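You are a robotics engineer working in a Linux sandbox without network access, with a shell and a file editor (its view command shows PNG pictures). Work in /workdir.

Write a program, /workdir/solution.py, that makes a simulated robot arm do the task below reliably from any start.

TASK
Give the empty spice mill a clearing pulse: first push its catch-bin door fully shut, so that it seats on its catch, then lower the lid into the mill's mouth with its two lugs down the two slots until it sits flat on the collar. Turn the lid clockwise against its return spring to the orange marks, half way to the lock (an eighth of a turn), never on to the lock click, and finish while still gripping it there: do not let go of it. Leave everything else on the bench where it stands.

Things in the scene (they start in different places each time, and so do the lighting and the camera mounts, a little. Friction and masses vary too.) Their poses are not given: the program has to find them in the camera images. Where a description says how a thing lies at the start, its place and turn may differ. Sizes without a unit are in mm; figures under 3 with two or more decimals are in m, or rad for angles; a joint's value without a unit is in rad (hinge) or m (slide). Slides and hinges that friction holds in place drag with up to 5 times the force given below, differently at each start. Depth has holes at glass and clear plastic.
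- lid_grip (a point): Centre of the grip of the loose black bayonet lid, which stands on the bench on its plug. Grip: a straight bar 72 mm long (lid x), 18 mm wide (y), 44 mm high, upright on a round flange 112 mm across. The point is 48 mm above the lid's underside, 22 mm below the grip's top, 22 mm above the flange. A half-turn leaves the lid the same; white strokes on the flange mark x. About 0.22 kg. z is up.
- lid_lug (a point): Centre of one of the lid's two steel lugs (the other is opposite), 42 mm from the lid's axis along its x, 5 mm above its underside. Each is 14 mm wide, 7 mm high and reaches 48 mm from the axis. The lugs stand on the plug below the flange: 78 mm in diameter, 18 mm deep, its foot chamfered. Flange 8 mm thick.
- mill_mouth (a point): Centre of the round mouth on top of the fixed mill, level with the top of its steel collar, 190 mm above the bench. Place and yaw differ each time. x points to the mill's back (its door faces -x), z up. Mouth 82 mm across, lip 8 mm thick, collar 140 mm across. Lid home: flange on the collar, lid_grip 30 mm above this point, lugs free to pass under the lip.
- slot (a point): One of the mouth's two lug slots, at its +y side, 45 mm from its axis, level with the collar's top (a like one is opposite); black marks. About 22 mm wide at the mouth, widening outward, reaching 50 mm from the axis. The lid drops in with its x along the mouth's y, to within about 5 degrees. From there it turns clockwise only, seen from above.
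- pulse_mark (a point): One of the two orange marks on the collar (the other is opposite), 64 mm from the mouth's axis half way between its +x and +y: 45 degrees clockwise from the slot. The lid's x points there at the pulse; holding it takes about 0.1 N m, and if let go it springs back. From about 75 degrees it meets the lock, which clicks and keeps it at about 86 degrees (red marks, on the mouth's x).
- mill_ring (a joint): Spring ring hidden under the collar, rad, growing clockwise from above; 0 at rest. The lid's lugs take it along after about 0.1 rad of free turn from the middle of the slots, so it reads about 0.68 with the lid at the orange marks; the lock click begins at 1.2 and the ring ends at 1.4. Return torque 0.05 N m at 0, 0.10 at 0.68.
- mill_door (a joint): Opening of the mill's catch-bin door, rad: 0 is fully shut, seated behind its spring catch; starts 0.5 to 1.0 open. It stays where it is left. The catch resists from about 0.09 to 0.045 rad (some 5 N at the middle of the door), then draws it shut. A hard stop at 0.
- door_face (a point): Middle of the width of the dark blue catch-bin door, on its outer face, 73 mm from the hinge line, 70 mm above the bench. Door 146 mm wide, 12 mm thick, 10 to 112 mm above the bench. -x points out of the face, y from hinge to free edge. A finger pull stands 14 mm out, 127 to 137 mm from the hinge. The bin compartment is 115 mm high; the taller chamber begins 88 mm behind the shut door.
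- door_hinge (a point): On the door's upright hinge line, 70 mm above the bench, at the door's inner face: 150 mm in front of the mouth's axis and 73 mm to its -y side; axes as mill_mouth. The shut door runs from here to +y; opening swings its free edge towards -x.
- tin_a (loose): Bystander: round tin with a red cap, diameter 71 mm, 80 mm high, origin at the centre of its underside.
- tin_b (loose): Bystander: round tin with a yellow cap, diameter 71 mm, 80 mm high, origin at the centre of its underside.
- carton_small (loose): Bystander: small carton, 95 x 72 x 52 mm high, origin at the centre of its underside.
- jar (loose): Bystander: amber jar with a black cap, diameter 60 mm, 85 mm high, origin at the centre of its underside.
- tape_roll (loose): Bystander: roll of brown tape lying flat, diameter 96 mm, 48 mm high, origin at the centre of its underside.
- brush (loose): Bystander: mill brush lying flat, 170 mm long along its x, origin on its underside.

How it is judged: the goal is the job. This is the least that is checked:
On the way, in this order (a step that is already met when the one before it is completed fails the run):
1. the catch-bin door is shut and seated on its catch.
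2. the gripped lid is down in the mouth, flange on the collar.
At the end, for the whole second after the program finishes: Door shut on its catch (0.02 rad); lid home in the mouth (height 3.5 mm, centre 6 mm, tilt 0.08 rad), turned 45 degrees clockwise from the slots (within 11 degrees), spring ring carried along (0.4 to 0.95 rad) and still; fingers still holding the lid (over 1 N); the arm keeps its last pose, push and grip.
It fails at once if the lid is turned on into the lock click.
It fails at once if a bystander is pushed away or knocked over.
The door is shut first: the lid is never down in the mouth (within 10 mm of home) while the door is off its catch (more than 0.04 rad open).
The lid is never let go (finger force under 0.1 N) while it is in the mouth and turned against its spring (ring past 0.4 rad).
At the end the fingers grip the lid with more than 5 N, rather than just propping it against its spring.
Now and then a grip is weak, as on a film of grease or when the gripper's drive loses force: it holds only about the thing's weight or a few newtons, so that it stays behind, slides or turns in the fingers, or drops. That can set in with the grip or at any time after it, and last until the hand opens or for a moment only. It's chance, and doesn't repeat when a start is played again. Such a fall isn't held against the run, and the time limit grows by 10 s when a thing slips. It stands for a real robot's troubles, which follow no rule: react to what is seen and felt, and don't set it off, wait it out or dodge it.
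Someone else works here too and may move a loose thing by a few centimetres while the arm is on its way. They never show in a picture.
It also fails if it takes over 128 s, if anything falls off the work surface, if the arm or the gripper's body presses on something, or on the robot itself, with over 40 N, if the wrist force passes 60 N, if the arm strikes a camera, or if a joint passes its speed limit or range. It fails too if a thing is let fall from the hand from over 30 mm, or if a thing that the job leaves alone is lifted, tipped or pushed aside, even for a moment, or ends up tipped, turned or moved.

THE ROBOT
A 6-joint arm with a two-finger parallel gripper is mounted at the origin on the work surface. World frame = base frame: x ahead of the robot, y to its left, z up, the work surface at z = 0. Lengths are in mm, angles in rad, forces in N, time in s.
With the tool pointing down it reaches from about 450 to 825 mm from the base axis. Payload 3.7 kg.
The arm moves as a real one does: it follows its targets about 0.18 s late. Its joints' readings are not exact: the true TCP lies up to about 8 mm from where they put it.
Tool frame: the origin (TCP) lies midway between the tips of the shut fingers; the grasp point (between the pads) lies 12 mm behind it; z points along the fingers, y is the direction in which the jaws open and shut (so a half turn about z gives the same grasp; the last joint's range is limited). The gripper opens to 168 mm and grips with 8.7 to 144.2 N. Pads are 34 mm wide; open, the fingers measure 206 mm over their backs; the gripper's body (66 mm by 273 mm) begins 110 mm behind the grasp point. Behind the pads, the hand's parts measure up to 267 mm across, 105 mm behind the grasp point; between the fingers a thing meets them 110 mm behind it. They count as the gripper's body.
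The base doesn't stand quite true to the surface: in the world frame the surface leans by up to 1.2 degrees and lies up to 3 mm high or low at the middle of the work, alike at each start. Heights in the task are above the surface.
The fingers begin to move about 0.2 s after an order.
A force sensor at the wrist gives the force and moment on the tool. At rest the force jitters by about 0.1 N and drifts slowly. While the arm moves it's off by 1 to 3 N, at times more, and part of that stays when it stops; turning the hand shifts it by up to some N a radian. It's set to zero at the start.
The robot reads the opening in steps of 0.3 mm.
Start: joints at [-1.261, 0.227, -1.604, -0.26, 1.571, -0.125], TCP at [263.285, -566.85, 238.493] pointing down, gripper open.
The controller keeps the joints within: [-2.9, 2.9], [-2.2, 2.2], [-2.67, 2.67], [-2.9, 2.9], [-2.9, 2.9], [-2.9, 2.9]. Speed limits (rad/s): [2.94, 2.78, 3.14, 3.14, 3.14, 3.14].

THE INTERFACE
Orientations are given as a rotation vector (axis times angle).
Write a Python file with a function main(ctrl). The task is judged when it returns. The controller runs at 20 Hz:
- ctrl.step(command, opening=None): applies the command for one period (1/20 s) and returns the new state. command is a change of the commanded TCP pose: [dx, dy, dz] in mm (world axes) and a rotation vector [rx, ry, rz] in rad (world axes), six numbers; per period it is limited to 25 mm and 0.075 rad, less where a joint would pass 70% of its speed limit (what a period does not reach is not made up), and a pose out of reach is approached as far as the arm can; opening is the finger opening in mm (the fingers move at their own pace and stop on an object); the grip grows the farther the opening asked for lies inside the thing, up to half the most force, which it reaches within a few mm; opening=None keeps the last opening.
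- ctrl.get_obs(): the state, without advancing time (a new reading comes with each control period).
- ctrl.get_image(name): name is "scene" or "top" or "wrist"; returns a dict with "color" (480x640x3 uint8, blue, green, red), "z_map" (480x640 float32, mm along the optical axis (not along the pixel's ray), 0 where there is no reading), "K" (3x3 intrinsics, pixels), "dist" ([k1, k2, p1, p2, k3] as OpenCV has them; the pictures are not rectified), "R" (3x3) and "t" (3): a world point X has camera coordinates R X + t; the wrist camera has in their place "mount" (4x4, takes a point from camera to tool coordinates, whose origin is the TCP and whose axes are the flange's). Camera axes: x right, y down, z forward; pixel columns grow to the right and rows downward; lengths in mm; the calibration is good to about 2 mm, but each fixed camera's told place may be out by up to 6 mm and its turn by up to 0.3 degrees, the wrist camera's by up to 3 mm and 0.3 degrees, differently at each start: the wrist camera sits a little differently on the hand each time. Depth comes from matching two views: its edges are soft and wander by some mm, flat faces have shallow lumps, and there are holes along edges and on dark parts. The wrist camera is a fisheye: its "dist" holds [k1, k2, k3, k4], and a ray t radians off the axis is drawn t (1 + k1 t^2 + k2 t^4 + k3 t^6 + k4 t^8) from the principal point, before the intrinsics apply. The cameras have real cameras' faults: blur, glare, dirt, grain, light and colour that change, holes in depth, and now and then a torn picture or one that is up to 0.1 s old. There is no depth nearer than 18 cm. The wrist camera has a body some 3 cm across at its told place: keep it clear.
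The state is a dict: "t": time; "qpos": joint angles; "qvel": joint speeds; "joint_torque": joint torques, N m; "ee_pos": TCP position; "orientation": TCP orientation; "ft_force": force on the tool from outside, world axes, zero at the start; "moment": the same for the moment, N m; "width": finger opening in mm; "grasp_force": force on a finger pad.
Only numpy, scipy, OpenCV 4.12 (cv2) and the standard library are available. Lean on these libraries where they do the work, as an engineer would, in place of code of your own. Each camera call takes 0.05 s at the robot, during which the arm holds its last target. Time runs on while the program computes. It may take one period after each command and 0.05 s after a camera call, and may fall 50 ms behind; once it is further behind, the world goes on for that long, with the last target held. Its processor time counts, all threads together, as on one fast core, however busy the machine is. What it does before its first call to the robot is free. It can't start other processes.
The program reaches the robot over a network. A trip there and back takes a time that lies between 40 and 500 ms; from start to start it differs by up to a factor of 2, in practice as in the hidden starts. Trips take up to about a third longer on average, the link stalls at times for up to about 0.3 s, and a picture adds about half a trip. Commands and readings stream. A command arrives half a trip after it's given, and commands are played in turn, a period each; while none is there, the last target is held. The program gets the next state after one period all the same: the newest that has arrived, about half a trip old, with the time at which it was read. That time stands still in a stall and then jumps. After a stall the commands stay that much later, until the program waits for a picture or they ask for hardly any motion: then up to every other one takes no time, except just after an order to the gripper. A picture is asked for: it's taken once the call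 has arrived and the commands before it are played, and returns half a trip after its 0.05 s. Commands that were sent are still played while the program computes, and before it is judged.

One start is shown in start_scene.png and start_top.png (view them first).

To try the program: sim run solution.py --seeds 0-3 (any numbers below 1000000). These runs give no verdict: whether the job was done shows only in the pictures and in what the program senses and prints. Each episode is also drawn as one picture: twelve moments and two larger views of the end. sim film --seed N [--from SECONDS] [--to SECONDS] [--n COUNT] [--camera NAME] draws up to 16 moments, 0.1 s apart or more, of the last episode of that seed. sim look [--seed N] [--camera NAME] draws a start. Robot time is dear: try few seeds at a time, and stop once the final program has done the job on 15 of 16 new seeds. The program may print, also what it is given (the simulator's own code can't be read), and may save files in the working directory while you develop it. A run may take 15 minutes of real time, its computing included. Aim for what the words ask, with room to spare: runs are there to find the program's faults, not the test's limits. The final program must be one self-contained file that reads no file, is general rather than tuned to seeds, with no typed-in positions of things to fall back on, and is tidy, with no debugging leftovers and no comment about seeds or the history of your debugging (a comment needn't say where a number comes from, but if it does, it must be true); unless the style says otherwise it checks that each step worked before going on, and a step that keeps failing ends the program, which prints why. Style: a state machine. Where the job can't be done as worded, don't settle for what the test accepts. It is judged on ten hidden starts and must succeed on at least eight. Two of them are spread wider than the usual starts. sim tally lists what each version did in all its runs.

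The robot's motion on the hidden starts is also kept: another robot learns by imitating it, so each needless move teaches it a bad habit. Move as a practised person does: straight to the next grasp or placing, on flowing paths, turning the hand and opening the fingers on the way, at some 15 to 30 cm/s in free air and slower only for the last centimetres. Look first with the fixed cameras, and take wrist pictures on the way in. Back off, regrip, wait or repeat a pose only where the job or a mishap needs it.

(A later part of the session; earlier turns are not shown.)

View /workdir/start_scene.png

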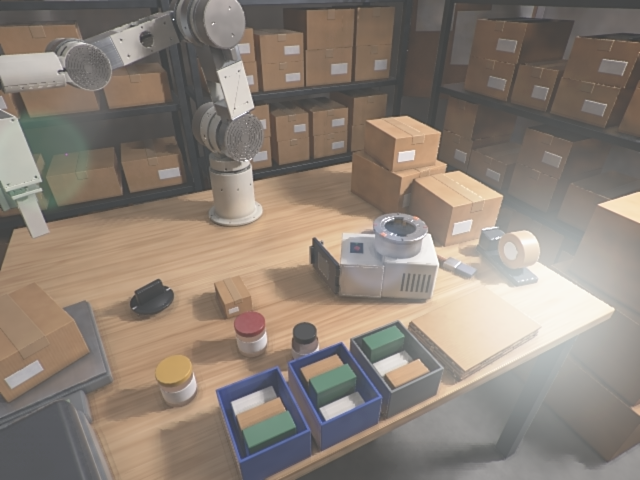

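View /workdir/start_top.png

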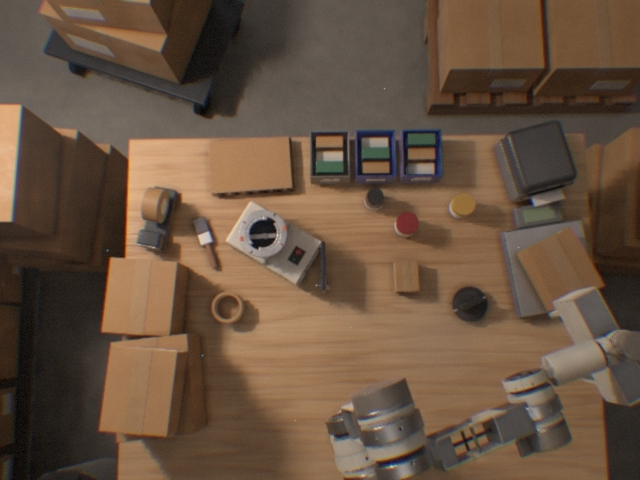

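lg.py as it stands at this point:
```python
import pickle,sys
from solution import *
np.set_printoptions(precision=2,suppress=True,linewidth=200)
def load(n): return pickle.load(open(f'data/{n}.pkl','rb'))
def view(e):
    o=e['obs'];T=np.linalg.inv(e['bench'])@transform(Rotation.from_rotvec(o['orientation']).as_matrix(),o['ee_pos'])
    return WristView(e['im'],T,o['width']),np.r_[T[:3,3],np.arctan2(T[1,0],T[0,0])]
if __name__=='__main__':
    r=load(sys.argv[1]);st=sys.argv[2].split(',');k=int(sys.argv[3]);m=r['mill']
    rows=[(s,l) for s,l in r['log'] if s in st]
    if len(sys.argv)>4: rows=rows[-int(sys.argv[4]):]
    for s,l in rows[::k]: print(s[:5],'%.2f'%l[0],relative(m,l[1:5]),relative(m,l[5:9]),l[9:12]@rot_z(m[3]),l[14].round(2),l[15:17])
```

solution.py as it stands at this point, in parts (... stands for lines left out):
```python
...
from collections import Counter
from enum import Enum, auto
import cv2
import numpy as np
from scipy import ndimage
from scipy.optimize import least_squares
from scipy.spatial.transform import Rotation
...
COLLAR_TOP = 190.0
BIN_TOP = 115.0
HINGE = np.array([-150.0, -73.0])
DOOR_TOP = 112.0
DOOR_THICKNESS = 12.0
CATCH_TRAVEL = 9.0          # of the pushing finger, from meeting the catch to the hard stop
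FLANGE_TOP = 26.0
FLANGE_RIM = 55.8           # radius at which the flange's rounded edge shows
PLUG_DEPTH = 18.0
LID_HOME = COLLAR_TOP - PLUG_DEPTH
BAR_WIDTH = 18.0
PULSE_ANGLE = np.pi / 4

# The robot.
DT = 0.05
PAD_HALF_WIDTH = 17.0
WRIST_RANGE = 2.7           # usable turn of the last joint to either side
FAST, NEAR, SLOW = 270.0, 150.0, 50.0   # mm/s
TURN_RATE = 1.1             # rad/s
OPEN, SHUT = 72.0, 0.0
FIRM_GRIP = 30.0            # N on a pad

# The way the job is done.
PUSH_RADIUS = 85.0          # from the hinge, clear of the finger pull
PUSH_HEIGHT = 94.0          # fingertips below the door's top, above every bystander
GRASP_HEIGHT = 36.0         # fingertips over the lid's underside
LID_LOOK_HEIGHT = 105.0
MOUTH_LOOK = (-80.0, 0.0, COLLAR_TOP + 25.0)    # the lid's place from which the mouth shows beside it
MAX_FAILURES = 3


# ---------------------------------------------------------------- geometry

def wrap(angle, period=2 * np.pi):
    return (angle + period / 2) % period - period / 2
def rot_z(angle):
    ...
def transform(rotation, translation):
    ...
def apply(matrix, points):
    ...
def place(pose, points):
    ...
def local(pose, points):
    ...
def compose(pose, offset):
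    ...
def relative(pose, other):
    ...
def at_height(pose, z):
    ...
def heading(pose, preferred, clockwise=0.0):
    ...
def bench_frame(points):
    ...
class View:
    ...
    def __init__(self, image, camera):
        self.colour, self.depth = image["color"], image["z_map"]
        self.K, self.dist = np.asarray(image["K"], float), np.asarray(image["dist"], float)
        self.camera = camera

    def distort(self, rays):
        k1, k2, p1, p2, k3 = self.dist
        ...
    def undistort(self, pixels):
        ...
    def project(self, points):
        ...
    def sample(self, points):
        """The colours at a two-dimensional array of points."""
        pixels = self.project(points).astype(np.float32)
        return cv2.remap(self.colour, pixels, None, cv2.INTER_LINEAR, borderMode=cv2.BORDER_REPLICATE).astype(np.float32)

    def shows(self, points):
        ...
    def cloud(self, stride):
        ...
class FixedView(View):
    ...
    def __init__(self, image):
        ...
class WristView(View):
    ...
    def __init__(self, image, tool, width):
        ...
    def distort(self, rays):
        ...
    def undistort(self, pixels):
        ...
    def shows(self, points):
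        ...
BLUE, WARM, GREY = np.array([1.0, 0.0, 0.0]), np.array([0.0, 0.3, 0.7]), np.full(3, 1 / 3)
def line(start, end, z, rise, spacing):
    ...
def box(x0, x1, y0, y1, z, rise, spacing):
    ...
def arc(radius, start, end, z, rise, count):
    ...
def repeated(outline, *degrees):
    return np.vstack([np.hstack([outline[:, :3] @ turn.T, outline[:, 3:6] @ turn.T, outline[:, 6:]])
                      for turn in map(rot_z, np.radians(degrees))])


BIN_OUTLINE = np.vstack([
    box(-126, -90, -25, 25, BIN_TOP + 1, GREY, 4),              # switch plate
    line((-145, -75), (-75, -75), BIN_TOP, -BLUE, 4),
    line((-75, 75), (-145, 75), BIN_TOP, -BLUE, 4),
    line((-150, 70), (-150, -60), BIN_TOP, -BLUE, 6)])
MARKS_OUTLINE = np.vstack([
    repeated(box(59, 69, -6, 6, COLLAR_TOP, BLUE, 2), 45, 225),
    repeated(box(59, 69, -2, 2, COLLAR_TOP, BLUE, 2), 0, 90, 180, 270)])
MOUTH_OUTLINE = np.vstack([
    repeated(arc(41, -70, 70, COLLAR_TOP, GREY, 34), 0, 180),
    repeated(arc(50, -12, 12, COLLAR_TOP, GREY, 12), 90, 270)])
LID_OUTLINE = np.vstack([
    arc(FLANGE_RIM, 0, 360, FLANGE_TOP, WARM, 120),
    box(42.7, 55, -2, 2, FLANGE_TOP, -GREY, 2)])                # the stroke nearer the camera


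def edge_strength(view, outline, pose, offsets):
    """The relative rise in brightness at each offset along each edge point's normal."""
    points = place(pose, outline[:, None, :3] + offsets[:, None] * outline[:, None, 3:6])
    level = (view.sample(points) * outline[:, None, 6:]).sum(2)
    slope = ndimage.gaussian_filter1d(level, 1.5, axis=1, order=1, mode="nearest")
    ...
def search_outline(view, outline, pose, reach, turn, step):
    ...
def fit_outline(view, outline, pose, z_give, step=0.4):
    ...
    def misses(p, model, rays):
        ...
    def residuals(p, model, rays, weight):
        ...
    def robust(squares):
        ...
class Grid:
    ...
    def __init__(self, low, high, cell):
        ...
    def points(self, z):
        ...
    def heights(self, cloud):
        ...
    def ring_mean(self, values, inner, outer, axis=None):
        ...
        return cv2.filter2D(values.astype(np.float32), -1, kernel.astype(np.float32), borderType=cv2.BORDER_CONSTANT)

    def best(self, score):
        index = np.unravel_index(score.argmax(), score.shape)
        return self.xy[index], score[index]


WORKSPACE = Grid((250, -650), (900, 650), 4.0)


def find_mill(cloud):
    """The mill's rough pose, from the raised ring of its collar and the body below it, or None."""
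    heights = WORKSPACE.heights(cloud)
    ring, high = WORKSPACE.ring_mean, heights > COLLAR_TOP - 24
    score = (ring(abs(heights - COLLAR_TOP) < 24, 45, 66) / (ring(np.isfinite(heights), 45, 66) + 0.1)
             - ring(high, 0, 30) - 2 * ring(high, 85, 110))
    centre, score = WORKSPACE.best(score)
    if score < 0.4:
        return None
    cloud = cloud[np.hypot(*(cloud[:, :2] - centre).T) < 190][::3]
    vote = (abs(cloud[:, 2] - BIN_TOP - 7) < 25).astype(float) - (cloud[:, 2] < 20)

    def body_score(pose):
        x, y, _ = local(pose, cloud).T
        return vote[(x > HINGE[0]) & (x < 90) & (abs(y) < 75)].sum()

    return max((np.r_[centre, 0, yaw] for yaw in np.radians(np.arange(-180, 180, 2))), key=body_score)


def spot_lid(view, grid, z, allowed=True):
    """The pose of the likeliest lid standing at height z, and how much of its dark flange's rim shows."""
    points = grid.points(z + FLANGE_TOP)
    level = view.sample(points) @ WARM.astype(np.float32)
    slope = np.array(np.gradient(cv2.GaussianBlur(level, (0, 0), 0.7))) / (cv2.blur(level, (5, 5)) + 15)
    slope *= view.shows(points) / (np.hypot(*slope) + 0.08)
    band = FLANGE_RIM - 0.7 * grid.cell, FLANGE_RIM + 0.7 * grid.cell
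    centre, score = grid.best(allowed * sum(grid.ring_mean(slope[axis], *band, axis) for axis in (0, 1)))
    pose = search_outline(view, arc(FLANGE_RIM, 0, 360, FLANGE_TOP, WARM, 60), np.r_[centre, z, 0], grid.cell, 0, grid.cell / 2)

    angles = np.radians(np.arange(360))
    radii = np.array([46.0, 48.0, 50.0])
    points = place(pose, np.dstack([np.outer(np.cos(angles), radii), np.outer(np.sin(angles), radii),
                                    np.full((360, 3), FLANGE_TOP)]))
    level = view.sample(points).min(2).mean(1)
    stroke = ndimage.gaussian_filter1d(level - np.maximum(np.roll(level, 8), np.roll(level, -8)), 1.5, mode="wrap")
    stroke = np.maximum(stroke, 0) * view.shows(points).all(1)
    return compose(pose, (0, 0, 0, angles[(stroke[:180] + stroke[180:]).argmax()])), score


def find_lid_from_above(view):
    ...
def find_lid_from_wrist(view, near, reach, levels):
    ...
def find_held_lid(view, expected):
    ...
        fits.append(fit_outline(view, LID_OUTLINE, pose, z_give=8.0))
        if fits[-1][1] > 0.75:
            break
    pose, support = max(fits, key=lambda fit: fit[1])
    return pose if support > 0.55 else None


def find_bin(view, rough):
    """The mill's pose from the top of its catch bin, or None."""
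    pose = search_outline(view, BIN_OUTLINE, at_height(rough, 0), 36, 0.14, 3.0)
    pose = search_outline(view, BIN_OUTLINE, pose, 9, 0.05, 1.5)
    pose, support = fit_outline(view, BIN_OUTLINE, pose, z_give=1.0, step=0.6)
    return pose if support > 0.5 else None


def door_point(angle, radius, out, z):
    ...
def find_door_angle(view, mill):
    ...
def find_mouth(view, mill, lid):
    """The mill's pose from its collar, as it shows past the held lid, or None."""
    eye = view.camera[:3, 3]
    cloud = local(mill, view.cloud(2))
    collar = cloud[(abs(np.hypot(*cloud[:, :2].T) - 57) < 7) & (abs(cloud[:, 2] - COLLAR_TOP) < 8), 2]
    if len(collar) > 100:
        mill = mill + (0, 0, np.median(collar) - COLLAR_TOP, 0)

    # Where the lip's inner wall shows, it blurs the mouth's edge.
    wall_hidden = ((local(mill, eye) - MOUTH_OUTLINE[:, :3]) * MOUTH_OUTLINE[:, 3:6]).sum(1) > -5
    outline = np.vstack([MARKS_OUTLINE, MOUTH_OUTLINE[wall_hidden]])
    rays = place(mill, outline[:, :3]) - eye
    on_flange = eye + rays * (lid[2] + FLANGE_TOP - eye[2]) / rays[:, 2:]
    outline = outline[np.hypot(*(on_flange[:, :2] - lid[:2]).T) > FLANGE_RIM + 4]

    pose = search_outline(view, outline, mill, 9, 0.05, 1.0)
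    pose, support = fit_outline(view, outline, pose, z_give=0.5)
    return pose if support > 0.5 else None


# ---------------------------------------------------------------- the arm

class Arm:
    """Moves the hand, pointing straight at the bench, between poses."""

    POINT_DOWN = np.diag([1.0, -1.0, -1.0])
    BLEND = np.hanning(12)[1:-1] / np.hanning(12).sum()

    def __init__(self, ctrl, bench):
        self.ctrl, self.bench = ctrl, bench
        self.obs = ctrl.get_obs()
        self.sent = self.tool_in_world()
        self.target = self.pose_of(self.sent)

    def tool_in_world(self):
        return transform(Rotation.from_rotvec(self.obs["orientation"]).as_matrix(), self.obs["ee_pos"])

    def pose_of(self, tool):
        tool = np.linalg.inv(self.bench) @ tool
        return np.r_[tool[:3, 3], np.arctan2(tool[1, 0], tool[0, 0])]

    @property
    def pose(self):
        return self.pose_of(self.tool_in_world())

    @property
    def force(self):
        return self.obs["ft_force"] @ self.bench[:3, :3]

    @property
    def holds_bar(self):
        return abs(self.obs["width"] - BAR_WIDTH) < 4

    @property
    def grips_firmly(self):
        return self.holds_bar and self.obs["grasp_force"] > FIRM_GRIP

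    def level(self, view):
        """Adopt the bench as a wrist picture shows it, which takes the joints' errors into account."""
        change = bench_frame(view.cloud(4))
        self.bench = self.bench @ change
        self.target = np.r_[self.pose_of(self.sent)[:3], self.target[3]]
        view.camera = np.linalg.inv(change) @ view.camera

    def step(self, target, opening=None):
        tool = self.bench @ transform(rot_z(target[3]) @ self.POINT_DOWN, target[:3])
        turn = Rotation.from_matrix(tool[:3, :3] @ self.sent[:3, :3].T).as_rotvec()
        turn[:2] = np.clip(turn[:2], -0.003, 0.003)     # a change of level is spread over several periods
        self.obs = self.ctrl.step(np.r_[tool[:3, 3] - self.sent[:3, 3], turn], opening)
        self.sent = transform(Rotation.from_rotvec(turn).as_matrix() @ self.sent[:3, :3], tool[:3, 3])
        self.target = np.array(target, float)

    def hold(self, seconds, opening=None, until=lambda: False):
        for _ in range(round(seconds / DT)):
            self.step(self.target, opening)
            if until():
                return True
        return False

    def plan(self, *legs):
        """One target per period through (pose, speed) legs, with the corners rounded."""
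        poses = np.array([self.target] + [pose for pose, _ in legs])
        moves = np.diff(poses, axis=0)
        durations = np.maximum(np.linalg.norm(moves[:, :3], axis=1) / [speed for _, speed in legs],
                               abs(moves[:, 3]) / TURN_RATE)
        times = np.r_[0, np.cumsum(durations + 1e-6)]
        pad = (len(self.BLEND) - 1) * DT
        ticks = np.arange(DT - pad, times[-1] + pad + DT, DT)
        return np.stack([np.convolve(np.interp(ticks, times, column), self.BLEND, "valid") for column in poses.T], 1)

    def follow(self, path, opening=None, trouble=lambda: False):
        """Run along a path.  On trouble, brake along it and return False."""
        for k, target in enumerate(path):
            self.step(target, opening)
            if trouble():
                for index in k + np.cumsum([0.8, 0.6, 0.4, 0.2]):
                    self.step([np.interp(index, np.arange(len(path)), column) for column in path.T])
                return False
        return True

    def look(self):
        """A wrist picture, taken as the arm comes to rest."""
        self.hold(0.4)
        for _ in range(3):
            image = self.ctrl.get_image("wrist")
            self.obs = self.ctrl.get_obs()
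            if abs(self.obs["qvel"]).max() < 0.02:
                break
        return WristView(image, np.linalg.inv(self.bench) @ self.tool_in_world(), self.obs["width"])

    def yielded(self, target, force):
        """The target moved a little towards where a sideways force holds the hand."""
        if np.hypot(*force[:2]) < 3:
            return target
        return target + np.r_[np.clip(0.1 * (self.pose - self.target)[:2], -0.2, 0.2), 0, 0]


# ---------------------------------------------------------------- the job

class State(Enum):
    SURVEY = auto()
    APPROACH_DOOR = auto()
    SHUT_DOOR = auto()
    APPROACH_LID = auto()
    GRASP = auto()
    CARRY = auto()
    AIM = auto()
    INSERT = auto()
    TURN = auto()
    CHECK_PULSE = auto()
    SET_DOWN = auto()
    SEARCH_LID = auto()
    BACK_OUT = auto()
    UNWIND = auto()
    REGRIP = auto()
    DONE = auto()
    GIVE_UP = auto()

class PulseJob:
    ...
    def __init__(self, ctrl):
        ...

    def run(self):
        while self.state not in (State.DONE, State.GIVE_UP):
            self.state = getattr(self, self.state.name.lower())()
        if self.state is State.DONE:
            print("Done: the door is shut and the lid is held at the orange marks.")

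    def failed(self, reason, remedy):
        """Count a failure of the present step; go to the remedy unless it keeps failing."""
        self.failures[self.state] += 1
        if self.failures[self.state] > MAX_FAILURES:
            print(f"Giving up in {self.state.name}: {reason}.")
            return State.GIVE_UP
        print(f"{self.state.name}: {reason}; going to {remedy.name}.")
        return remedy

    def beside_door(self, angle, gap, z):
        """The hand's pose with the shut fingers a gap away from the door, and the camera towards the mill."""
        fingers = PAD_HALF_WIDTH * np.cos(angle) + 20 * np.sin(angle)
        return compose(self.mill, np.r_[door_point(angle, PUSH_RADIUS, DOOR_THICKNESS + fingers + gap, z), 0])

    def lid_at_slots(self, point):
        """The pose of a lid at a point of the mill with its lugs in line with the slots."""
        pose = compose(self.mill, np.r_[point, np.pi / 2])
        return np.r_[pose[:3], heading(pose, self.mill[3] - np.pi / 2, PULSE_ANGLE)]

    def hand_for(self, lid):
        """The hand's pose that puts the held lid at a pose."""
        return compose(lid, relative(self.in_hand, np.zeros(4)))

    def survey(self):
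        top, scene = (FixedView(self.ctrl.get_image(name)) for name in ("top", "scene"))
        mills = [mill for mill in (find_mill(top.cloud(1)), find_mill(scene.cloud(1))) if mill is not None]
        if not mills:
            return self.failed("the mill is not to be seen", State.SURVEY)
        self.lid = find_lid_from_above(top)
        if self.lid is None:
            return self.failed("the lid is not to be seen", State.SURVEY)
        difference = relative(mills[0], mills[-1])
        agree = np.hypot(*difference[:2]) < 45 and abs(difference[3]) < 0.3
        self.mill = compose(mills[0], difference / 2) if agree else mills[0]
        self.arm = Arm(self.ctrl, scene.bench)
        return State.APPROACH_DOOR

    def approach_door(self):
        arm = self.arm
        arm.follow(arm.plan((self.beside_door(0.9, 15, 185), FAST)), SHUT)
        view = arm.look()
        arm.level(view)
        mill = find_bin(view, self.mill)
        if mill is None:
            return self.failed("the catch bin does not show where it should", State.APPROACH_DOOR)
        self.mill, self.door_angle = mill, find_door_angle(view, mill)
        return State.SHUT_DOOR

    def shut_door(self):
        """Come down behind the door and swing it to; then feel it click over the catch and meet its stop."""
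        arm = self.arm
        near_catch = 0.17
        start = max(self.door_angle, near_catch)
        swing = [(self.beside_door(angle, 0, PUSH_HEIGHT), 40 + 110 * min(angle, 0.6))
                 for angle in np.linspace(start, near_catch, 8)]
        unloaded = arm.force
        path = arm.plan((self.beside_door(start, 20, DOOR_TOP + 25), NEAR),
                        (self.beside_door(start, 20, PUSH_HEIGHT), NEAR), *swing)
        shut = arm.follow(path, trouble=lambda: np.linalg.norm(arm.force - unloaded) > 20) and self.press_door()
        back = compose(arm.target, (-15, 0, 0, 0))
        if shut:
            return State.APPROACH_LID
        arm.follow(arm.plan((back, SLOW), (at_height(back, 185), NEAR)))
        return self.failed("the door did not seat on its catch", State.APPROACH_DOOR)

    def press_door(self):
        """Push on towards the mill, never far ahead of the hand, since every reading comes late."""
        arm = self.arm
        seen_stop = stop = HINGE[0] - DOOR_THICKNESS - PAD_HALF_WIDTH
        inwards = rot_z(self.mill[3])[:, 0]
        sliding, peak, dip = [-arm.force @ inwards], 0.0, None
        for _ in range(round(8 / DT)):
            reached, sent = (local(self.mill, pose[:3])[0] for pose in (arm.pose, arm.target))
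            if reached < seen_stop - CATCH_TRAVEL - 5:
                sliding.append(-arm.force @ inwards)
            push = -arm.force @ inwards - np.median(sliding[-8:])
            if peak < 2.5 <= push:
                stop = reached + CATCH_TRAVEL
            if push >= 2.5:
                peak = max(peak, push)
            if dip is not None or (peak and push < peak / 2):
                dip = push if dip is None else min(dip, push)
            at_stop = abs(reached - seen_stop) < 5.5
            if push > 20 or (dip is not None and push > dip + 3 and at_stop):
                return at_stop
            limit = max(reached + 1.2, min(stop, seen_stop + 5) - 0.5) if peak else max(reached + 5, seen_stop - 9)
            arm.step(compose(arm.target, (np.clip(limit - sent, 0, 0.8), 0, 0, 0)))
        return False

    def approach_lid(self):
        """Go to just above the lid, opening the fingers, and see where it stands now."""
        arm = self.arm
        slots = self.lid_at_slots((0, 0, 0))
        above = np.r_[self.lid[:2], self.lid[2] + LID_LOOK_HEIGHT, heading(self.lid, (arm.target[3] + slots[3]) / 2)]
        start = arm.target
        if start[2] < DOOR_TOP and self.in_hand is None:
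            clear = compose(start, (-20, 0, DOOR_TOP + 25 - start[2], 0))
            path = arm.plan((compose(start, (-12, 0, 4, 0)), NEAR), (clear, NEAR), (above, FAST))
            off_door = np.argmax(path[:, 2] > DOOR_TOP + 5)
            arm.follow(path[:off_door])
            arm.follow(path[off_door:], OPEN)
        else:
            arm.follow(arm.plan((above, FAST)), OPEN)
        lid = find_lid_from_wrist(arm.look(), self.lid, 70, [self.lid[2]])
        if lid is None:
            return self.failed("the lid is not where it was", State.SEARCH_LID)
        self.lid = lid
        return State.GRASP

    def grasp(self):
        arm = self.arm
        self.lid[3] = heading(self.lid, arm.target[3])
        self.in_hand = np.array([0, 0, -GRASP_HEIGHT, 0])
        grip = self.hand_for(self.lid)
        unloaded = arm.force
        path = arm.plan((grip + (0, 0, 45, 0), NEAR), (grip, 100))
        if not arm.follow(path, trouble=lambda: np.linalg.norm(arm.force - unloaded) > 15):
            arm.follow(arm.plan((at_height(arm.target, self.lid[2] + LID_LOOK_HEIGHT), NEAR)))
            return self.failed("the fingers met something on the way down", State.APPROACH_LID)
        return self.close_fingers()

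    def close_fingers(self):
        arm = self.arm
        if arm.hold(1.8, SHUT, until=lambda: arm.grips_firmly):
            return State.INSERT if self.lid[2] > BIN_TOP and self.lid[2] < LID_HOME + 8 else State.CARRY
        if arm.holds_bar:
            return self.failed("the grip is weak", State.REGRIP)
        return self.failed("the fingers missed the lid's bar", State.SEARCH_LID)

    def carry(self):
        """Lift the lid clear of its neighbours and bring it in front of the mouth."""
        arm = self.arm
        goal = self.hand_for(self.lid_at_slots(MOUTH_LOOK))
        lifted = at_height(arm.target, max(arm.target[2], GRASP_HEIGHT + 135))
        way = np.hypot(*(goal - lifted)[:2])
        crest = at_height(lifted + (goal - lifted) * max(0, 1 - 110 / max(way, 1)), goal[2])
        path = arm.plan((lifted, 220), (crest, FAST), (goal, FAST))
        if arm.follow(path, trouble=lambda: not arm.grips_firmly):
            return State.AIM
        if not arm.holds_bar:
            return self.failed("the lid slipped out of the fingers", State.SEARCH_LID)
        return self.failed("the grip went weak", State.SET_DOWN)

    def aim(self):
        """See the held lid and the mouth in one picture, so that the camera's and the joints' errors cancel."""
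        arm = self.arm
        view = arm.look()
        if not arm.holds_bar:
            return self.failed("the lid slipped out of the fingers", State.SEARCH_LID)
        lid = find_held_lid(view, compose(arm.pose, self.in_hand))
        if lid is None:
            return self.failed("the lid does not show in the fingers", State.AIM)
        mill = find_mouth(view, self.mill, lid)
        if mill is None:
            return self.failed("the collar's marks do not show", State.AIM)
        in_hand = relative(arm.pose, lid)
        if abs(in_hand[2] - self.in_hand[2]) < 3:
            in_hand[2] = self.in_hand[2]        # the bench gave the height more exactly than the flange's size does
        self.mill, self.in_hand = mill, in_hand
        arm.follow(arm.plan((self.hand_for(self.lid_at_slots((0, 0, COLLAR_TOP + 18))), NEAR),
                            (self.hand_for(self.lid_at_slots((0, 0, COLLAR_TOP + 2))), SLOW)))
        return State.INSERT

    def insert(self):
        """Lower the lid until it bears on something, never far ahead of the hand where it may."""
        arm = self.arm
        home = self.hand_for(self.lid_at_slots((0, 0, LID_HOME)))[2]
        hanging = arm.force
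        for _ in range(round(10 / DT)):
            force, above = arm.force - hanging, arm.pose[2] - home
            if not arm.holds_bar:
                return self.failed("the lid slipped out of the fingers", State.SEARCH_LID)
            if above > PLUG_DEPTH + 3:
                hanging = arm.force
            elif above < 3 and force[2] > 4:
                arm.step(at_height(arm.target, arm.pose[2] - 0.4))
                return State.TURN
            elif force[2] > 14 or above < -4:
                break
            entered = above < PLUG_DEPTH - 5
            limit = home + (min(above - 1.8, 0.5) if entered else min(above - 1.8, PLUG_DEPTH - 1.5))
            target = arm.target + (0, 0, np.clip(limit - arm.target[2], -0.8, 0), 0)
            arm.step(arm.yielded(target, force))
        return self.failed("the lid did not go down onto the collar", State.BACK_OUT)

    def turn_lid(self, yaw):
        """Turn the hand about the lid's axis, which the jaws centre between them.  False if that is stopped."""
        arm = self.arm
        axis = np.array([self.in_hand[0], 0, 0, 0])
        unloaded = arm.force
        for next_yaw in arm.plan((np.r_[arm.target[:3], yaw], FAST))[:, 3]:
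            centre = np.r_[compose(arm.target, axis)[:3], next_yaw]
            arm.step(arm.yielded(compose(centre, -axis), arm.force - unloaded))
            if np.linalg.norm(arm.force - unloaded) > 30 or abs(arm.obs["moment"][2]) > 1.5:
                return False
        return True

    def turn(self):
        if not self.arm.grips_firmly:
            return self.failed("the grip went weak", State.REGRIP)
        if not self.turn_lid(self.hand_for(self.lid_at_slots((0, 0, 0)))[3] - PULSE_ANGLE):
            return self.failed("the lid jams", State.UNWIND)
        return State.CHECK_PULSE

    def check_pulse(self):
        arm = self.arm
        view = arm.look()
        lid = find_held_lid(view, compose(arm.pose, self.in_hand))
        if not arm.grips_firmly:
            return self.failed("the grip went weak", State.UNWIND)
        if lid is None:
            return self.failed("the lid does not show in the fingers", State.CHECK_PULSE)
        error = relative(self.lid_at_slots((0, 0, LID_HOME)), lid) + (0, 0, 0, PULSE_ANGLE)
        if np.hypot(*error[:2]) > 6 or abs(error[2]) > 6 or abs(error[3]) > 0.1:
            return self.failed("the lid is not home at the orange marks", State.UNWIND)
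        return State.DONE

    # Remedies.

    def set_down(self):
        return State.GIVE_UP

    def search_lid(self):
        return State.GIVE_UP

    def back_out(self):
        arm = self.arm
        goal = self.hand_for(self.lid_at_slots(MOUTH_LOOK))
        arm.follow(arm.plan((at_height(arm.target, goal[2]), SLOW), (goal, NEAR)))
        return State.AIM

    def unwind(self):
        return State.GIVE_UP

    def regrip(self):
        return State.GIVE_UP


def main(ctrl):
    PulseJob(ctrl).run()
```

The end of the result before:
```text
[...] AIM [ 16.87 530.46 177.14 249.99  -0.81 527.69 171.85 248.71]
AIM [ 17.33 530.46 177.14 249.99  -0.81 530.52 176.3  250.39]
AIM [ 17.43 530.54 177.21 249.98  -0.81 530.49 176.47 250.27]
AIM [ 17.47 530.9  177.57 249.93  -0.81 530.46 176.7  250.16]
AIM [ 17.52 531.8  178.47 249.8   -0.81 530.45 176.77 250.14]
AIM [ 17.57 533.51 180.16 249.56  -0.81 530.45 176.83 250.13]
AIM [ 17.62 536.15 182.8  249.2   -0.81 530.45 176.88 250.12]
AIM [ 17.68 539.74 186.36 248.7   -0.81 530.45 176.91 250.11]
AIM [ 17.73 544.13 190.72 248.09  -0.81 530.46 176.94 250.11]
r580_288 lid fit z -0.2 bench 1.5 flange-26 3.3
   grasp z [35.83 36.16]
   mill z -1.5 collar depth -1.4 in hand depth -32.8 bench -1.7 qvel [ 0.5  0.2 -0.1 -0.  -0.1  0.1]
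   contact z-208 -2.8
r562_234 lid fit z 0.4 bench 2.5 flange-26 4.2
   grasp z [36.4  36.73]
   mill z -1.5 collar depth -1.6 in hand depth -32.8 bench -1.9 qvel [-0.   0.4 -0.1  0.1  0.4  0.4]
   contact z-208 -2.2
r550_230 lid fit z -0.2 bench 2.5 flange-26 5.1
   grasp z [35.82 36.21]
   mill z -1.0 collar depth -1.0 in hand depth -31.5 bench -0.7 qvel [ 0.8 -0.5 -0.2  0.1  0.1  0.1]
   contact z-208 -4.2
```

```bash
cd /workdir; cat > ed.py <<'E'
s=open('solution.py').read()
def rep(a,b):
    global s
    assert s.count(a)==1,(s.count(a),a); s=s.replace(a,b)
def between(a,b,new):
    global s
    i=s.index(a); j=s.index(b,i); s=s[:i]+new+s[j:]
rep('FLANGE_RIM = 55.8','FLANGE_RIM = 55.4')
rep('''MOUTH_LOOK = (-80.0, 0.0, COLLAR_TOP + 25.0)    # the lid's place from which the mouth shows beside it
''','''MOUTH_LOOK_HEIGHT = COLLAR_TOP + 25.0
MOUTH_LOOKS = ((-88.0, 0.0), (-70.0, 35.0))     # places of the held lid from which the mouth shows beside it
''')
rep('''BAR_WIDTH = 18.0
''','''LID_ON_COLLAR = COLLAR_TOP - 1.0
BAR_WIDTH = 18.0
''')
rep('''        self.camera = camera

''','''        self.camera = camera
        self.gain = np.float32(200 / max(np.percentile(self.colour[::8, ::8], 95), 20))

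''')
rep('''        """The colours at a two-dimensional array of points."""''','''        """The colours at a two-dimensional array of points, evened out for exposure."""''')
rep('''        return cv2.remap(self.colour, pixels, None, cv2.INTER_LINEAR, borderMode=cv2.BORDER_REPLICATE).astype(np.float32)''',
'''        return self.gain * cv2.remap(self.colour, pixels, None, cv2.INTER_LINEAR, borderMode=cv2.BORDER_REPLICATE)''')
rep('''LID_OUTLINE = np.vstack([
    arc(FLANGE_RIM, 0, 360, FLANGE_TOP, WARM, 120),
    box(42.7, 55, -2, 2, FLANGE_TOP, -GREY, 2)])                # the stroke nearer the camera
''','''RIM_OUTLINE = arc(FLANGE_RIM, 0, 360, FLANGE_TOP, WARM, 120)
LID_OUTLINE = np.vstack([RIM_OUTLINE, box(42.7, 55, -2, 2, FLANGE_TOP, -GREY, 2)])      # with the nearer stroke
''')
rep('''        x, y, _ = local(pose, cloud).T
        return vote[(x > HINGE[0]) & (x < 90) & (abs(y) < 75)].sum()

    return max((np.r_[centre, 0, yaw] for yaw in np.radians(np.arange(-180, 180, 2))), key=body_score)
''','''@@
    return max((np.r_[centre, 0, yaw] for yaw in np.radians(np.arange(-180, 180, 2))),
               key=lambda pose: vote[over_mill(pose, cloud)].sum())
''')
rep('''
    def body_score(pose):
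@@
''','')
rep('''def find_mill(cloud):''','''def over_mill(mill, points):
    x, y, _ = np.moveaxis(local(mill, points), -1, 0)
    return (x > HINGE[0]) & (x < 90) & (abs(y) < 75)


def find_mill(cloud):''')
between('def spot_lid','def find_bin','''def find_stroke(view, centre):
    """The yaw, up to a half turn, of the white strokes of a lid with its underside's centre here, and their contrast."""
    angles, radii = np.radians(np.arange(360))[:, None], np.array([46.0, 48.0, 50.0])
    points = centre + np.dstack(np.broadcast_arrays(radii * np.cos(angles), radii * np.sin(angles), FLANGE_TOP))
    level = view.sample(points).min(2).mean(1)
    stroke = ndimage.gaussian_filter1d(level - np.maximum(np.roll(level, 8), np.roll(level, -8)), 1.5, mode="wrap")
    stroke = (np.maximum(stroke, 0) * view.shows(points).all(1)).reshape(2, 180).sum(0)
    return angles[stroke.argmax(), 0], stroke.max()


def spot_lid(view, grid, z, allowed):
    """The centre of the likeliest lid standing at height z in the allowed cells, and how well its dark rim shows."""
    points = grid.points(z + FLANGE_TOP)
    level = view.sample(points) @ WARM.astype(np.float32)
    slope = np.array(np.gradient(cv2.GaussianBlur(level, (0, 0), 0.7))) / (cv2.blur(level, (5, 5)) + 15)
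    slope *= view.shows(points) / (np.hypot(*slope) + 0.08)
    band = FLANGE_RIM - 0.7 * grid.cell, FLANGE_RIM + 0.7 * grid.cell
    xy, score = grid.best(allowed * sum(grid.ring_mean(slope[axis], *band, axis) for axis in (0, 1)))
    return search_outline(view, RIM_OUTLINE, np.r_[xy, z, 0], grid.cell, 0, grid.cell / 2)[:3], score


def find_lid_from_afar(view):
    """The rough pose of the lid on the bench in a fixed camera's picture, or None."""
    heights = WORKSPACE.heights(view.cloud(1))
    off_bench = WORKSPACE.ring_mean((heights < -30) | (heights > 60), 25, 65)
    centre, score = spot_lid(view, WORKSPACE, 0.0, off_bench < 0.3)
    return np.r_[centre, find_stroke(view, centre)[0]] if score > 0.4 else None


def find_standing_lid(view, near, reach, mill):
    """The exact pose of a lid within reach of a place, on the bench, on the collar or in the mouth, or None."""
    grid = Grid(near[:2] - reach - 60, near[:2] + reach + 60, 2.5)
    cloud = view.cloud(3)
    bench = cloud[(np.hypot(*(cloud[:, :2] - near[:2]).T) < reach + 90) & (abs(cloud[:, 2]) < 10), 2]
    from_mouth = np.linalg.norm(grid.xy - mill[:2], axis=2)
    stands = ((np.median(bench) if len(bench) > 50 else 0.0, ~over_mill(mill, grid.points(0))),
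              (mill[2] + LID_HOME, from_mouth < 5), (mill[2] + LID_ON_COLLAR, from_mouth < 50))
    best, best_support = None, 0.55
    for z, allowed in stands:
        allowed &= np.linalg.norm(grid.xy - near[:2], axis=2) < reach
        if not allowed.any():
            continue
        centre, _ = spot_lid(view, grid, z, allowed)
        yaw, contrast = find_stroke(view, centre)
        pose = np.r_[centre, yaw]
        if local(pose, view.camera[:3, 3])[0] < 0:
            pose[3] -= np.pi
        pose, support = fit_outline(view, LID_OUTLINE, pose, z_give=0.05)
        if contrast > STROKE_CONTRAST and support > best_support:
            best, best_support = pose, support
    return best


def find_held_lid(view, expected):
    """The exact pose of the lid in the fingers, where it may have shifted or slid down, or None."""
    best, best_support = None, 0.5
    for slide in (0, 10, 20):
        pose = search_outline(view, LID_OUTLINE, expected - (0, 0, slide, 0), 30, 0, 2.5)
        pose = search_outline(view, LID_OUTLINE, pose, 5, 0.08, 1.0)
        pose, support = fit_outline(view, LID_OUTLINE, pose, z_give=8.0)
        if support > best_support:
            best, best_support = pose, support + 0.1
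        if best_support > 0.85:
            break
    return best


''')
rep('''WORKSPACE = Grid((250, -650), (900, 650), 4.0)
''','''WORKSPACE = Grid((250, -650), (900, 650), 4.0)
STROKE_CONTRAST = 15.0
''')
rep('''    def look(self):''','''    def go(self, *legs, opening=None):
        self.follow(self.plan(*legs), opening)

    def look(self):''')
between('    def failed(self','def main(','''    def failed(self, reason, remedy):
        """Count a failure of the present step; go to the remedy unless it keeps failing."""
        self.failures[self.state] += 1
        if self.failures[self.state] > MAX_FAILURES:
            print(f"Giving up in {self.state.name}: {reason}.")
            return State.GIVE_UP
        print(f"{self.state.name}: {reason}; going to {remedy.name}.")
        return remedy

    # Poses.

    def beside_door(self, angle, gap, z):
        """The hand's pose with the shut fingers a gap away from the door, and the camera towards the mill."""
        fingers = PAD_HALF_WIDTH * np.cos(angle) + 20 * np.sin(angle)
        return compose(self.mill, np.r_[door_point(angle, PUSH_RADIUS, DOOR_THICKNESS + fingers + gap, z), 0])

    def lid_at_slots(self, z, xy=(0, 0)):
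        """The pose of a lid at a place over the mill with its lugs in line with the slots."""
        pose = compose(self.mill, np.r_[xy, z, np.pi / 2])
        return np.r_[pose[:3], heading(pose, self.mill[3] - np.pi / 2, PULSE_ANGLE)]

    def hand_for(self, lid):
        """The hand's pose that puts the held lid at a pose."""
        return compose(lid, relative(self.in_hand, np.zeros(4)))

    def mouth_look(self):
        """The hand's pose for the picture of the mouth; another one after a picture that failed."""
        xy = MOUTH_LOOKS[self.failures[State.AIM] % len(MOUTH_LOOKS)]
        return self.hand_for(self.lid_at_slots(MOUTH_LOOK_HEIGHT, xy))

    def see_hold(self, view):
        """Update the lid's pose in the hand from a wrist picture.  Returns its pose in the bench frame, or None."""
        lid = find_held_lid(view, compose(self.arm.pose, self.in_hand))
        if lid is not None:
            in_hand = relative(self.arm.pose, lid)
            if abs(in_hand[2] - self.in_hand[2]) < 4:
                in_hand[2] = self.in_hand[2]    # the grasp gave the height more exactly than the flange's size does
            self.in_hand = in_hand
        return lid

    # The steps of the job.

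    def survey(self):
        top, scene = (FixedView(self.ctrl.get_image(name)) for name in ("top", "scene"))
        mills = [mill for mill in (find_mill(top.cloud(1)), find_mill(scene.cloud(1))) if mill is not None]
        if not mills:
            return self.failed("the mill is not to be seen", State.SURVEY)
        self.lid = find_lid_from_afar(top)
        if self.lid is None:
            self.lid = find_lid_from_afar(scene)
        if self.lid is None:
            return self.failed("the lid is not to be seen", State.SURVEY)
        difference = relative(mills[0], mills[-1])
        agree = np.hypot(*difference[:2]) < 45 and abs(difference[3]) < 0.3
        self.mill = compose(mills[0], difference / 2) if agree else mills[0]
        self.arm = Arm(self.ctrl, scene.bench)
        return State.APPROACH_DOOR

    def approach_door(self):
        """Go to above the front of the mill, shutting the fingers, and see where the door is."""
        arm = self.arm
        arm.go((self.beside_door(0.9, 15, DOOR_LOOK_HEIGHT + 25 * self.failures[self.state]), FAST), opening=SHUT)
        view = arm.look()
        arm.level(view)
        mill = find_bin(view, self.mill)
        if mill is None:
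            return self.failed("the catch bin does not show where it should", State.APPROACH_DOOR)
        self.mill, self.door_angle = mill, find_door_angle(view, mill)
        return State.SHUT_DOOR

    def shut_door(self):
        """Come down in front of the door, swing it to and press it home."""
        arm = self.arm
        near_catch = 0.16
        start = max(self.door_angle, near_catch)
        swing = [(self.beside_door(angle, 0, PUSH_HEIGHT), 35 + 160 * min(angle, 0.6))
                 for angle in np.linspace(start, near_catch, 8)]
        path = arm.plan((self.beside_door(start, 20, DOOR_TOP + 25), NEAR),
                        (self.beside_door(start, 20, PUSH_HEIGHT), NEAR), *swing)
        unloaded = arm.force
        if arm.follow(path, trouble=lambda: np.linalg.norm(arm.force - unloaded) > 20) and self.press_door():
            return State.LEAVE_DOOR
        back = compose(arm.target, (-15, 0, 0, 0))
        arm.go((back, SLOW), (at_height(back, DOOR_LOOK_HEIGHT), NEAR))
        return self.failed("the door did not seat on its catch", State.APPROACH_DOOR)

    def press_door(self):
        """Push on until the force has risen at the catch, fallen as it clicks, and risen again at the stop.

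        Every reading comes late, so the target passes the expected stop only a hair ahead of the hand.
        """
        arm = self.arm
        seen_stop = HINGE[0] - DOOR_THICKNESS - PAD_HALF_WIDTH
        free_to = seen_stop - 4
        inwards = rot_z(self.mill[3])[:, 0]
        sliding, peak, dip = [-arm.force @ inwards], 0.0, np.inf
        for _ in range(round(8 / DT)):
            reached, sent = (local(self.mill, pose[:3])[0] for pose in (arm.pose, arm.target))
            if reached < seen_stop - CATCH_TRAVEL - 5:
                sliding.append(-arm.force @ inwards)
            push = -arm.force @ inwards - np.median(sliding[-8:])
            if push > max(peak, 2.5):
                if not peak:
                    free_to = min(reached + CATCH_TRAVEL, seen_stop + 4)
                peak = push
            if peak and push < peak / 2:
                dip = min(dip, push)
            at_stop = abs(reached - seen_stop) < 5.5
            if push > 20 or (at_stop and push > dip + 3):
                return at_stop
            limit = max(free_to, reached + (1.5 if np.isfinite(dip) else 2.5))
            arm.step(compose(arm.target, (np.clip((limit - sent) / 2, 0, 0.8), 0, 0, 0)))
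        return False

    def above_lid(self):
        """The hand's pose for the picture of the lid, turned so that little turning is left for the way to the mouth."""
        between = (self.arm.target[3] + self.lid_at_slots(0)[3]) / 2
        return np.r_[self.lid[:2], self.lid[2] + LID_LOOK_HEIGHT, heading(self.lid, between)]

    def leave_door(self):
        """Back off the door and go to just above the lid, opening the fingers once they are over the door's top."""
        arm = self.arm
        path = arm.plan((compose(arm.target, (-12, 0, 4, 0)), NEAR),
                        (at_height(compose(arm.target, (-22, 0, 0, 0)), DOOR_TOP + 38), 200), (self.above_lid(), FAST))
        clear = np.argmax(path[:, 2] > DOOR_TOP + 5)
        arm.follow(path[:clear])
        arm.follow(path[clear:], OPEN)
        return State.SEE_LID

    def see_lid(self):
        """Find the lid at the last moment, since someone may have moved it."""
        lid = find_standing_lid(self.arm.look(), self.lid, 80, self.mill)
        if lid is None:
            return self.failed("the lid is not where it was", State.SEARCH_LID)
        self.lid = lid
        return State.GRASP

    def grasp(self):
        arm = self.arm
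        in_mouth = abs(self.lid[2] - self.mill[2] - LID_HOME) < 5
        self.lid[3] = heading(self.lid, self.lid_at_slots(0)[3] if in_mouth else arm.target[3])
        self.in_hand = np.array([0, 0, -GRASP_HEIGHT, 0])
        grip = self.hand_for(self.lid)
        path = arm.plan((at_height(grip, min(arm.target[2], grip[2] + 45)), NEAR), (grip, 100))
        unloaded = arm.force
        if not arm.follow(path[:-4], trouble=lambda: np.linalg.norm(arm.force - unloaded) > 15):
            return self.failed("the fingers met something on the way down", State.SEARCH_LID)
        arm.follow(path[-4:], SHUT)
        if arm.hold(1.6, until=lambda: arm.grips_firmly):
            return State.INSERT if in_mouth else State.CARRY
        if arm.holds_bar:
            return self.failed("the grip is weak", State.RELEASE)
        return self.failed("the fingers missed the lid's bar", State.SEARCH_LID)

    def carry(self):
        """Lift the lid clear of its neighbours and bring it in front of the mouth."""
        arm = self.arm
        goal = self.mouth_look()
        lifted = at_height(arm.target, max(arm.target[2] + 20, GRASP_HEIGHT + 125))
        way = np.hypot(*(goal - lifted)[:2])
        crest = at_height(lifted + (goal - lifted) * max(0, 1 - 110 / max(way, 1)), goal[2])
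        if arm.follow(arm.plan((lifted, 220), (crest, FAST), (goal, 220)), trouble=lambda: not arm.grips_firmly):
            return State.AIM
        if not arm.holds_bar:
            return self.failed("the lid slipped out of the fingers", State.SEARCH_LID)
        mouth_nearer = np.hypot(*(goal - arm.target)[:2]) < min(way / 2, 110)
        return self.failed("the grip went weak", State.BACK_OUT if mouth_nearer else State.SET_DOWN)

    def aim(self):
        """See the held lid and the mouth in one picture, so that the camera's and the joints' errors cancel."""
        arm = self.arm
        view = arm.look()
        if not arm.holds_bar:
            return self.failed("the lid slipped out of the fingers", State.SEARCH_LID)
        lid = self.see_hold(view)
        if lid is None:
            return self.failed("the lid does not show in the fingers", State.BACK_OUT)
        mill = find_mouth(view, self.mill, lid)
        if mill is None:
            return self.failed("the collar's marks do not show", State.BACK_OUT)
        self.mill = mill
        over, entry = (self.hand_for(self.lid_at_slots(COLLAR_TOP + gap)) for gap in (18, 2))
        if over[2] > arm.target[2]:
            arm.go((at_height(arm.target, over[2]), NEAR), (over, NEAR), (entry, SLOW))
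        else:
            arm.go((over, NEAR), (entry, SLOW))
        return State.INSERT

    def insert(self):
        """Lower the lid until its flange bears on the collar.

        Where it may touch, at the lip and at the seat, the target stays close ahead of the late readings.
        """
        arm = self.arm
        home = self.hand_for(self.lid_at_slots(LID_HOME))[2]
        hanging = arm.force
        for _ in range(round(10 / DT)):
            force, gap = arm.force - hanging, arm.pose[2] - home
            entered = gap < PLUG_DEPTH - 4
            if not arm.holds_bar:
                return self.failed("the lid slipped out of the fingers", State.SEARCH_LID)
            if gap > PLUG_DEPTH + 3:
                hanging = arm.force
            elif gap < 2.5 and force[2] > 4:
                arm.step(at_height(arm.target, arm.pose[2] - 0.4))
                return State.TURN
            elif force[2] > 12 or gap < -5:
                break
            limit = min(gap - 3, -1.5) if entered else min(gap - 4.5, PLUG_DEPTH - 4.5)
            descent = np.clip((arm.target[2] - home - limit) / 4, 0, 0.9 if entered else 0.45)
            arm.step(arm.yielded(arm.target - (0, 0, descent, 0), force))
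        arm.step(arm.pose)
        return self.failed("the lid did not go down onto the collar", State.RELEASE if entered else State.BACK_OUT)

    def turn_lid(self, clockwise):
        """Turn the lid to an angle from the slots, about its axis, which the jaws centre.  False if it jams."""
        arm = self.arm
        axis = np.array([self.in_hand[0], 0, 0, 0])
        goal = np.r_[arm.target[:3], self.hand_for(self.lid_at_slots(LID_HOME))[3] - clockwise]
        unloaded = arm.force
        for yaw in arm.plan((goal, FAST))[:, 3]:
            centre = np.r_[compose(arm.target, axis)[:3], yaw]
            arm.step(arm.yielded(compose(centre, -axis), arm.force - unloaded))
            if clockwise and (np.linalg.norm(arm.force - unloaded) > 30 or abs(arm.obs["moment"][2]) > 1.2):
                return False
        return True

    def turn(self):
        if not self.arm.grips_firmly:
            return self.failed("the grip went weak", State.RELEASE)
        if not self.turn_lid(PULSE_ANGLE):
            return self.failed("the lid jams", State.UNWIND)
        return State.CHECK_PULSE

    def check_pulse(self):
        """The lid's stroke must point at the orange marks, with the spring pushing back and the grip firm."""
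        arm = self.arm
        home = self.lid_at_slots(LID_HOME)
        yaw, contrast = find_stroke(arm.look(), home[:3])
        if not arm.grips_firmly:
            return self.failed("the grip went weak", State.UNWIND)
        if contrast < STROKE_CONTRAST:
            return self.failed("the lid's stroke does not show", State.CHECK_PULSE)
        if abs(wrap(yaw - home[3] + PULSE_ANGLE, np.pi)) > 0.12:
            return self.failed("the lid does not point at the orange marks", State.UNWIND)
        if arm.obs["moment"][2] < 0.04:
            return self.failed("the spring does not push back", State.UNWIND)
        return State.DONE

    # The remedies.

    def back_out(self):
        """Take the lid to where the mouth shows again, or to the bench for a new grip if it keeps missing."""
        arm = self.arm
        if self.failures[State.INSERT] == 2 and self.lid[2] < BIN_TOP:
            return State.SET_DOWN
        goal = self.mouth_look()
        arm.go((at_height(arm.target, goal[2]), NEAR), (goal, NEAR))
        return State.AIM

    def set_down(self):
        """Put the lid back where it stood, seeing on the way how far it has slid in the fingers."""
        arm = self.arm
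        above = self.hand_for(self.lid + (0, 0, 40, 0))
        travel = max(arm.target[2], above[2])
        if np.hypot(*(arm.target - self.mill)[:2]) < 140:
            travel = max(travel, self.mouth_look()[2])
        path = arm.plan((at_height(arm.target, travel), NEAR), (at_height(above, travel), FAST), (above, 200))
        if not arm.follow(path, trouble=lambda: not arm.holds_bar) or self.see_hold(arm.look()) is None:
            if arm.holds_bar:
                return self.failed("the lid does not show in the fingers", State.SET_DOWN)
            return self.failed("the lid slipped out of the fingers", State.SEARCH_LID)
        arm.go((self.hand_for(self.lid + (0, 0, 2, 0)), 80))
        return State.RELEASE

    def unwind(self):
        """Ease the lid back to the slots, where it may be let go."""
        self.turn_lid(0.0)
        self.arm.hold(1.0, until=lambda: abs(wrap(self.arm.pose[3] - self.arm.target[3])) < 0.1)
        return State.RELEASE

    def release(self):
        """Open the fingers about the lid, which has something under it, so as to grip it anew."""
        arm = self.arm
        self.lid = compose(arm.target, self.in_hand)
        arm.hold(0.3, OPEN)
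        return State.SEE_LID

    def search_lid(self):
        """Find a lost lid, with the wrist camera or else the fixed ones, and go to above it."""
        arm = self.arm
        tries = self.failures[self.state]
        vantage = at_height(arm.target, max(arm.target[2], 170))
        if tries:
            vantage[2] = 300
        if np.hypot(*(vantage - self.mill)[:2]) < 130:
            vantage[2] = max(vantage[2], LID_HOME + LID_LOOK_HEIGHT)
        arm.go((vantage, 200), opening=OPEN)
        if tries:
            arm.go((np.r_[(vantage[:2] + self.lid[:2]) / 2, vantage[2], heading(vantage, vantage[3] + np.pi)], FAST))
        lid = find_standing_lid(arm.look(), arm.target, 260, self.mill)
        for name in ("top", "scene"):
            if lid is None:
                lid = find_lid_from_afar(FixedView(self.ctrl.get_image(name)))
        if lid is None:
            return self.failed("no upright lid is to be seen", State.SEARCH_LID)
        self.lid = lid
        above = self.above_lid()
        travel = max(arm.target[2], above[2])
        arm.go((at_height(arm.target, travel), FAST), (at_height(above, travel), FAST), (above, 200))
        return State.SEE_LID


''')
rep('''    APPROACH_LID = auto()
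''','''    LEAVE_DOOR = auto()
    SEE_LID = auto()
''')
rep('''    SET_DOWN = auto()
    SEARCH_LID = auto()
    BACK_OUT = auto()
    UNWIND = auto()
    REGRIP = auto()
''','''    BACK_OUT = auto()
    SET_DOWN = auto()
    UNWIND = auto()
    RELEASE = auto()
    SEARCH_LID = auto()
''')
rep('''LID_LOOK_HEIGHT = 105.0
''','''DOOR_LOOK_HEIGHT = 185.0
LID_LOOK_HEIGHT = 105.0
''')
open('solution.py','w').write(s)
E
python3 ed.py
cat > t9.py <<'E'
import solution as S
from lg import *
import glob,time
fo,sl,fs=S.fit_outline,S.spot_lid,S.find_stroke
def f2(*a,**k):
    r=fo(*a,**k);print('     fit',r[0],round(r[1],2));return r
def s2(*a,**k):
    r=sl(*a,**k);print('     spot',r[0],round(r[1],2));return r
def s3(*a,**k):
    r=fs(*a,**k);print('     stroke',np.array(r));return r
S.fit_outline,S.spot_lid,S.find_stroke=f2,s2,s3
for n in('r587_233','r580_288','r562_234','r550_230'):
    r=load(n);m=r['mill'];print('=====',n,m)
    for e in r['ims']:
        print(e['state'],e['name']);t=time.time()
        if e['name']!='wrist': find_lid_from_afar(FixedView(e['im']));continue
        v,p=view(e)
        if e['state']=='APPROACH_LID': find_standing_lid(v,e['lid'],80,m)
        if e['state']=='AIM': find_mouth(v,e['mill'],find_held_lid(v,compose(p,e['in_hand'])))
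        if e['state']=='CHECK_PULSE': print('  ->',find_standing_lid(v,p,80,m));s3(v,m[:3]+(0,0,172));print(wrap(m[3]+np.pi/4,np.pi)%np.pi)
        print('     t',round(time.time()-t,2))
E
python3 t9.py
```

```text
===== r587_233 [587.74 233.97  -2.04   0.76]
SURVEY top
     spot [ 448. -134.    0.] 0.65
     stroke [  2.57 122.83]
SURVEY scene
     spot [ 448. -138.    0.] 0.63
     stroke [  2.53 113.35]
APPROACH_DOOR wrist
     t 0.0
APPROACH_LID wrist
     spot [ 440.5  -134.      1.73] 0.36
     stroke [  2.55 120.27]
     fit [ 440.64 -135.17    1.73   -0.58] 0.93
     t 0.04
AIM wrist
     fit [530.62 175.45 215.06  -0.82] 0.8
     fit [587.74 233.97  -2.04   0.76] 0.95
     t 0.05
CHECK_PULSE wrist
     spot [535.11 289.02  -0.35] 0.2
     stroke [ 2.22 21.96]
     fit [536.49 288.33  -0.35  -0.97] 0.21
     spot [588.86 234.02 169.96] 0.36
     stroke [ 1.54 74.82]
     fit [588.43 233.25 169.96  -1.6 ] 0.98
     spot [590.11 231.52 186.96] 0.3
     stroke [ 1.54 73.26]
     fit [589.57 231.49 186.96  -1.6 ] 0.59
  -> [588.43 233.25 169.96  -1.6 ]
     stroke [ 1.55 76.2 ]
1.5419933868147395
     t 0.12
===== r580_288 [580.36 288.93  -1.46   1.24]
SURVEY top
     spot [ 534. -108.    0.] 0.64
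     stroke [ 2.27 88.81]
SURVEY scene
     spot [ 552. -124.    0.] 0.67
     stroke [ 2.2  98.73]
APPROACH_DOOR wrist
     t 0.0
APPROACH_LID wrist
     spot [ 537.75 -119.25    1.48] 0.6
     stroke [  2.27 179.94]
     fit [ 537.16 -117.9     1.48   -0.88] 0.94
     t 0.04
AIM wrist
     fit [553.03 213.43 216.09  -0.35] 0.79
     fit [580.36 288.92  -1.46   1.24] 0.88
     t 0.05
CHECK_PULSE wrist
     spot [507.55 300.79  -1.25] 0.24
     stroke [1.66 0.88]
     fit [506.5  302.31  -1.25  -1.41] 0.28
     spot [580.05 284.54 170.54] 0.46
     stroke [  2.09 161.16]
     fit [582.07 286.68 170.54  -1.11] 0.67
     spot [581.3  283.29 187.54] 0.45
     stroke [  2.09 150.08]
     fit [581.01 284.2  187.54  -1.04] 0.74
  -> [581.01 284.2  187.54  -1.04]
     stroke [  2.04 154.26]
2.0214851543807946
     t 0.14
===== r562_234 [562.16 235.    -1.45   0.79]
SURVEY top
     spot [614. -82.   0.] 0.71
     stroke [  0.58 122.35]
SURVEY scene
     spot [610. -80.   0.] 0.67
     stroke [  0.68 110.15]
APPROACH_DOOR wrist
     t 0.0
APPROACH_LID wrist
     spot [619.   -93.25   2.48] 0.43
     stroke [  0.59 127.58]
     fit [618.03 -93.03   2.48   0.58] 0.98
     t 0.04
AIM wrist
     fit [507.61 175.9  215.67  -0.78] 0.86
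     fit [562.16 235.    -1.45   0.79] 0.94
     t 0.06
CHECK_PULSE wrist
     spot [505.09 282.13  -1.3 ] 0.12
     stroke [ 2.44 17.74]
     fit [507.75 278.39  -1.3   -0.7 ] 0.28
     spot [562.59 229.63 170.55] 0.37
     stroke [ 1.59 72.92]
     fit [563.08 228.44 170.55  -1.56] 0.58
     spot [560.09 220.88 187.55] 0.39
     stroke [ 1.95 12.61]
     fit [559.88 221.94 187.55  -1.18] 0.52
  -> [563.08 228.44 170.55  -1.56]
     stroke [ 1.59 95.28]
1.5779639881830807
     t 0.14
===== r550_230 [550.95 230.38  -1.     1.04]
SURVEY top
     spot [ 680. -154.    0.] 0.72
     stroke [  2.34 116.5 ]
SURVEY scene
     spot [ 684. -150.    0.] 0.61
     stroke [  2.32 149.59]
APPROACH_DOOR wrist
     t 0.0
APPROACH_LID wrist
     spot [ 661.75 -126.5     2.4 ] 0.33
     stroke [  2.34 159.04]
     fit [ 661.75 -125.46    2.4    -0.81] 0.97
     t 0.04
AIM wrist
     fit [511.57 161.39 214.01  -0.52] 0.94
     fit [550.95 230.38  -1.     1.04] 0.97
     t 0.05
CHECK_PULSE wrist
     spot [483.97 262.97  -1.03] 0.22
     stroke [ 2.64 13.3 ]
     fit [487.26 263.72  -1.03  -0.53] 0.21
     spot [552.72 229.22 171.  ] 0.45
     stroke [  1.82 169.3 ]
     fit [552.   229.27 171.    -1.32] 0.98
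     spot [548.97 220.47 188.  ] 0.39
     stroke [  1.95 112.53]
     fit [550.16 223.86 188.    -1.23] 0.56
  -> [552.   229.27 171.    -1.32]
     stroke [  1.83 162.62]
1.8288577757594355
     t 0.14
```

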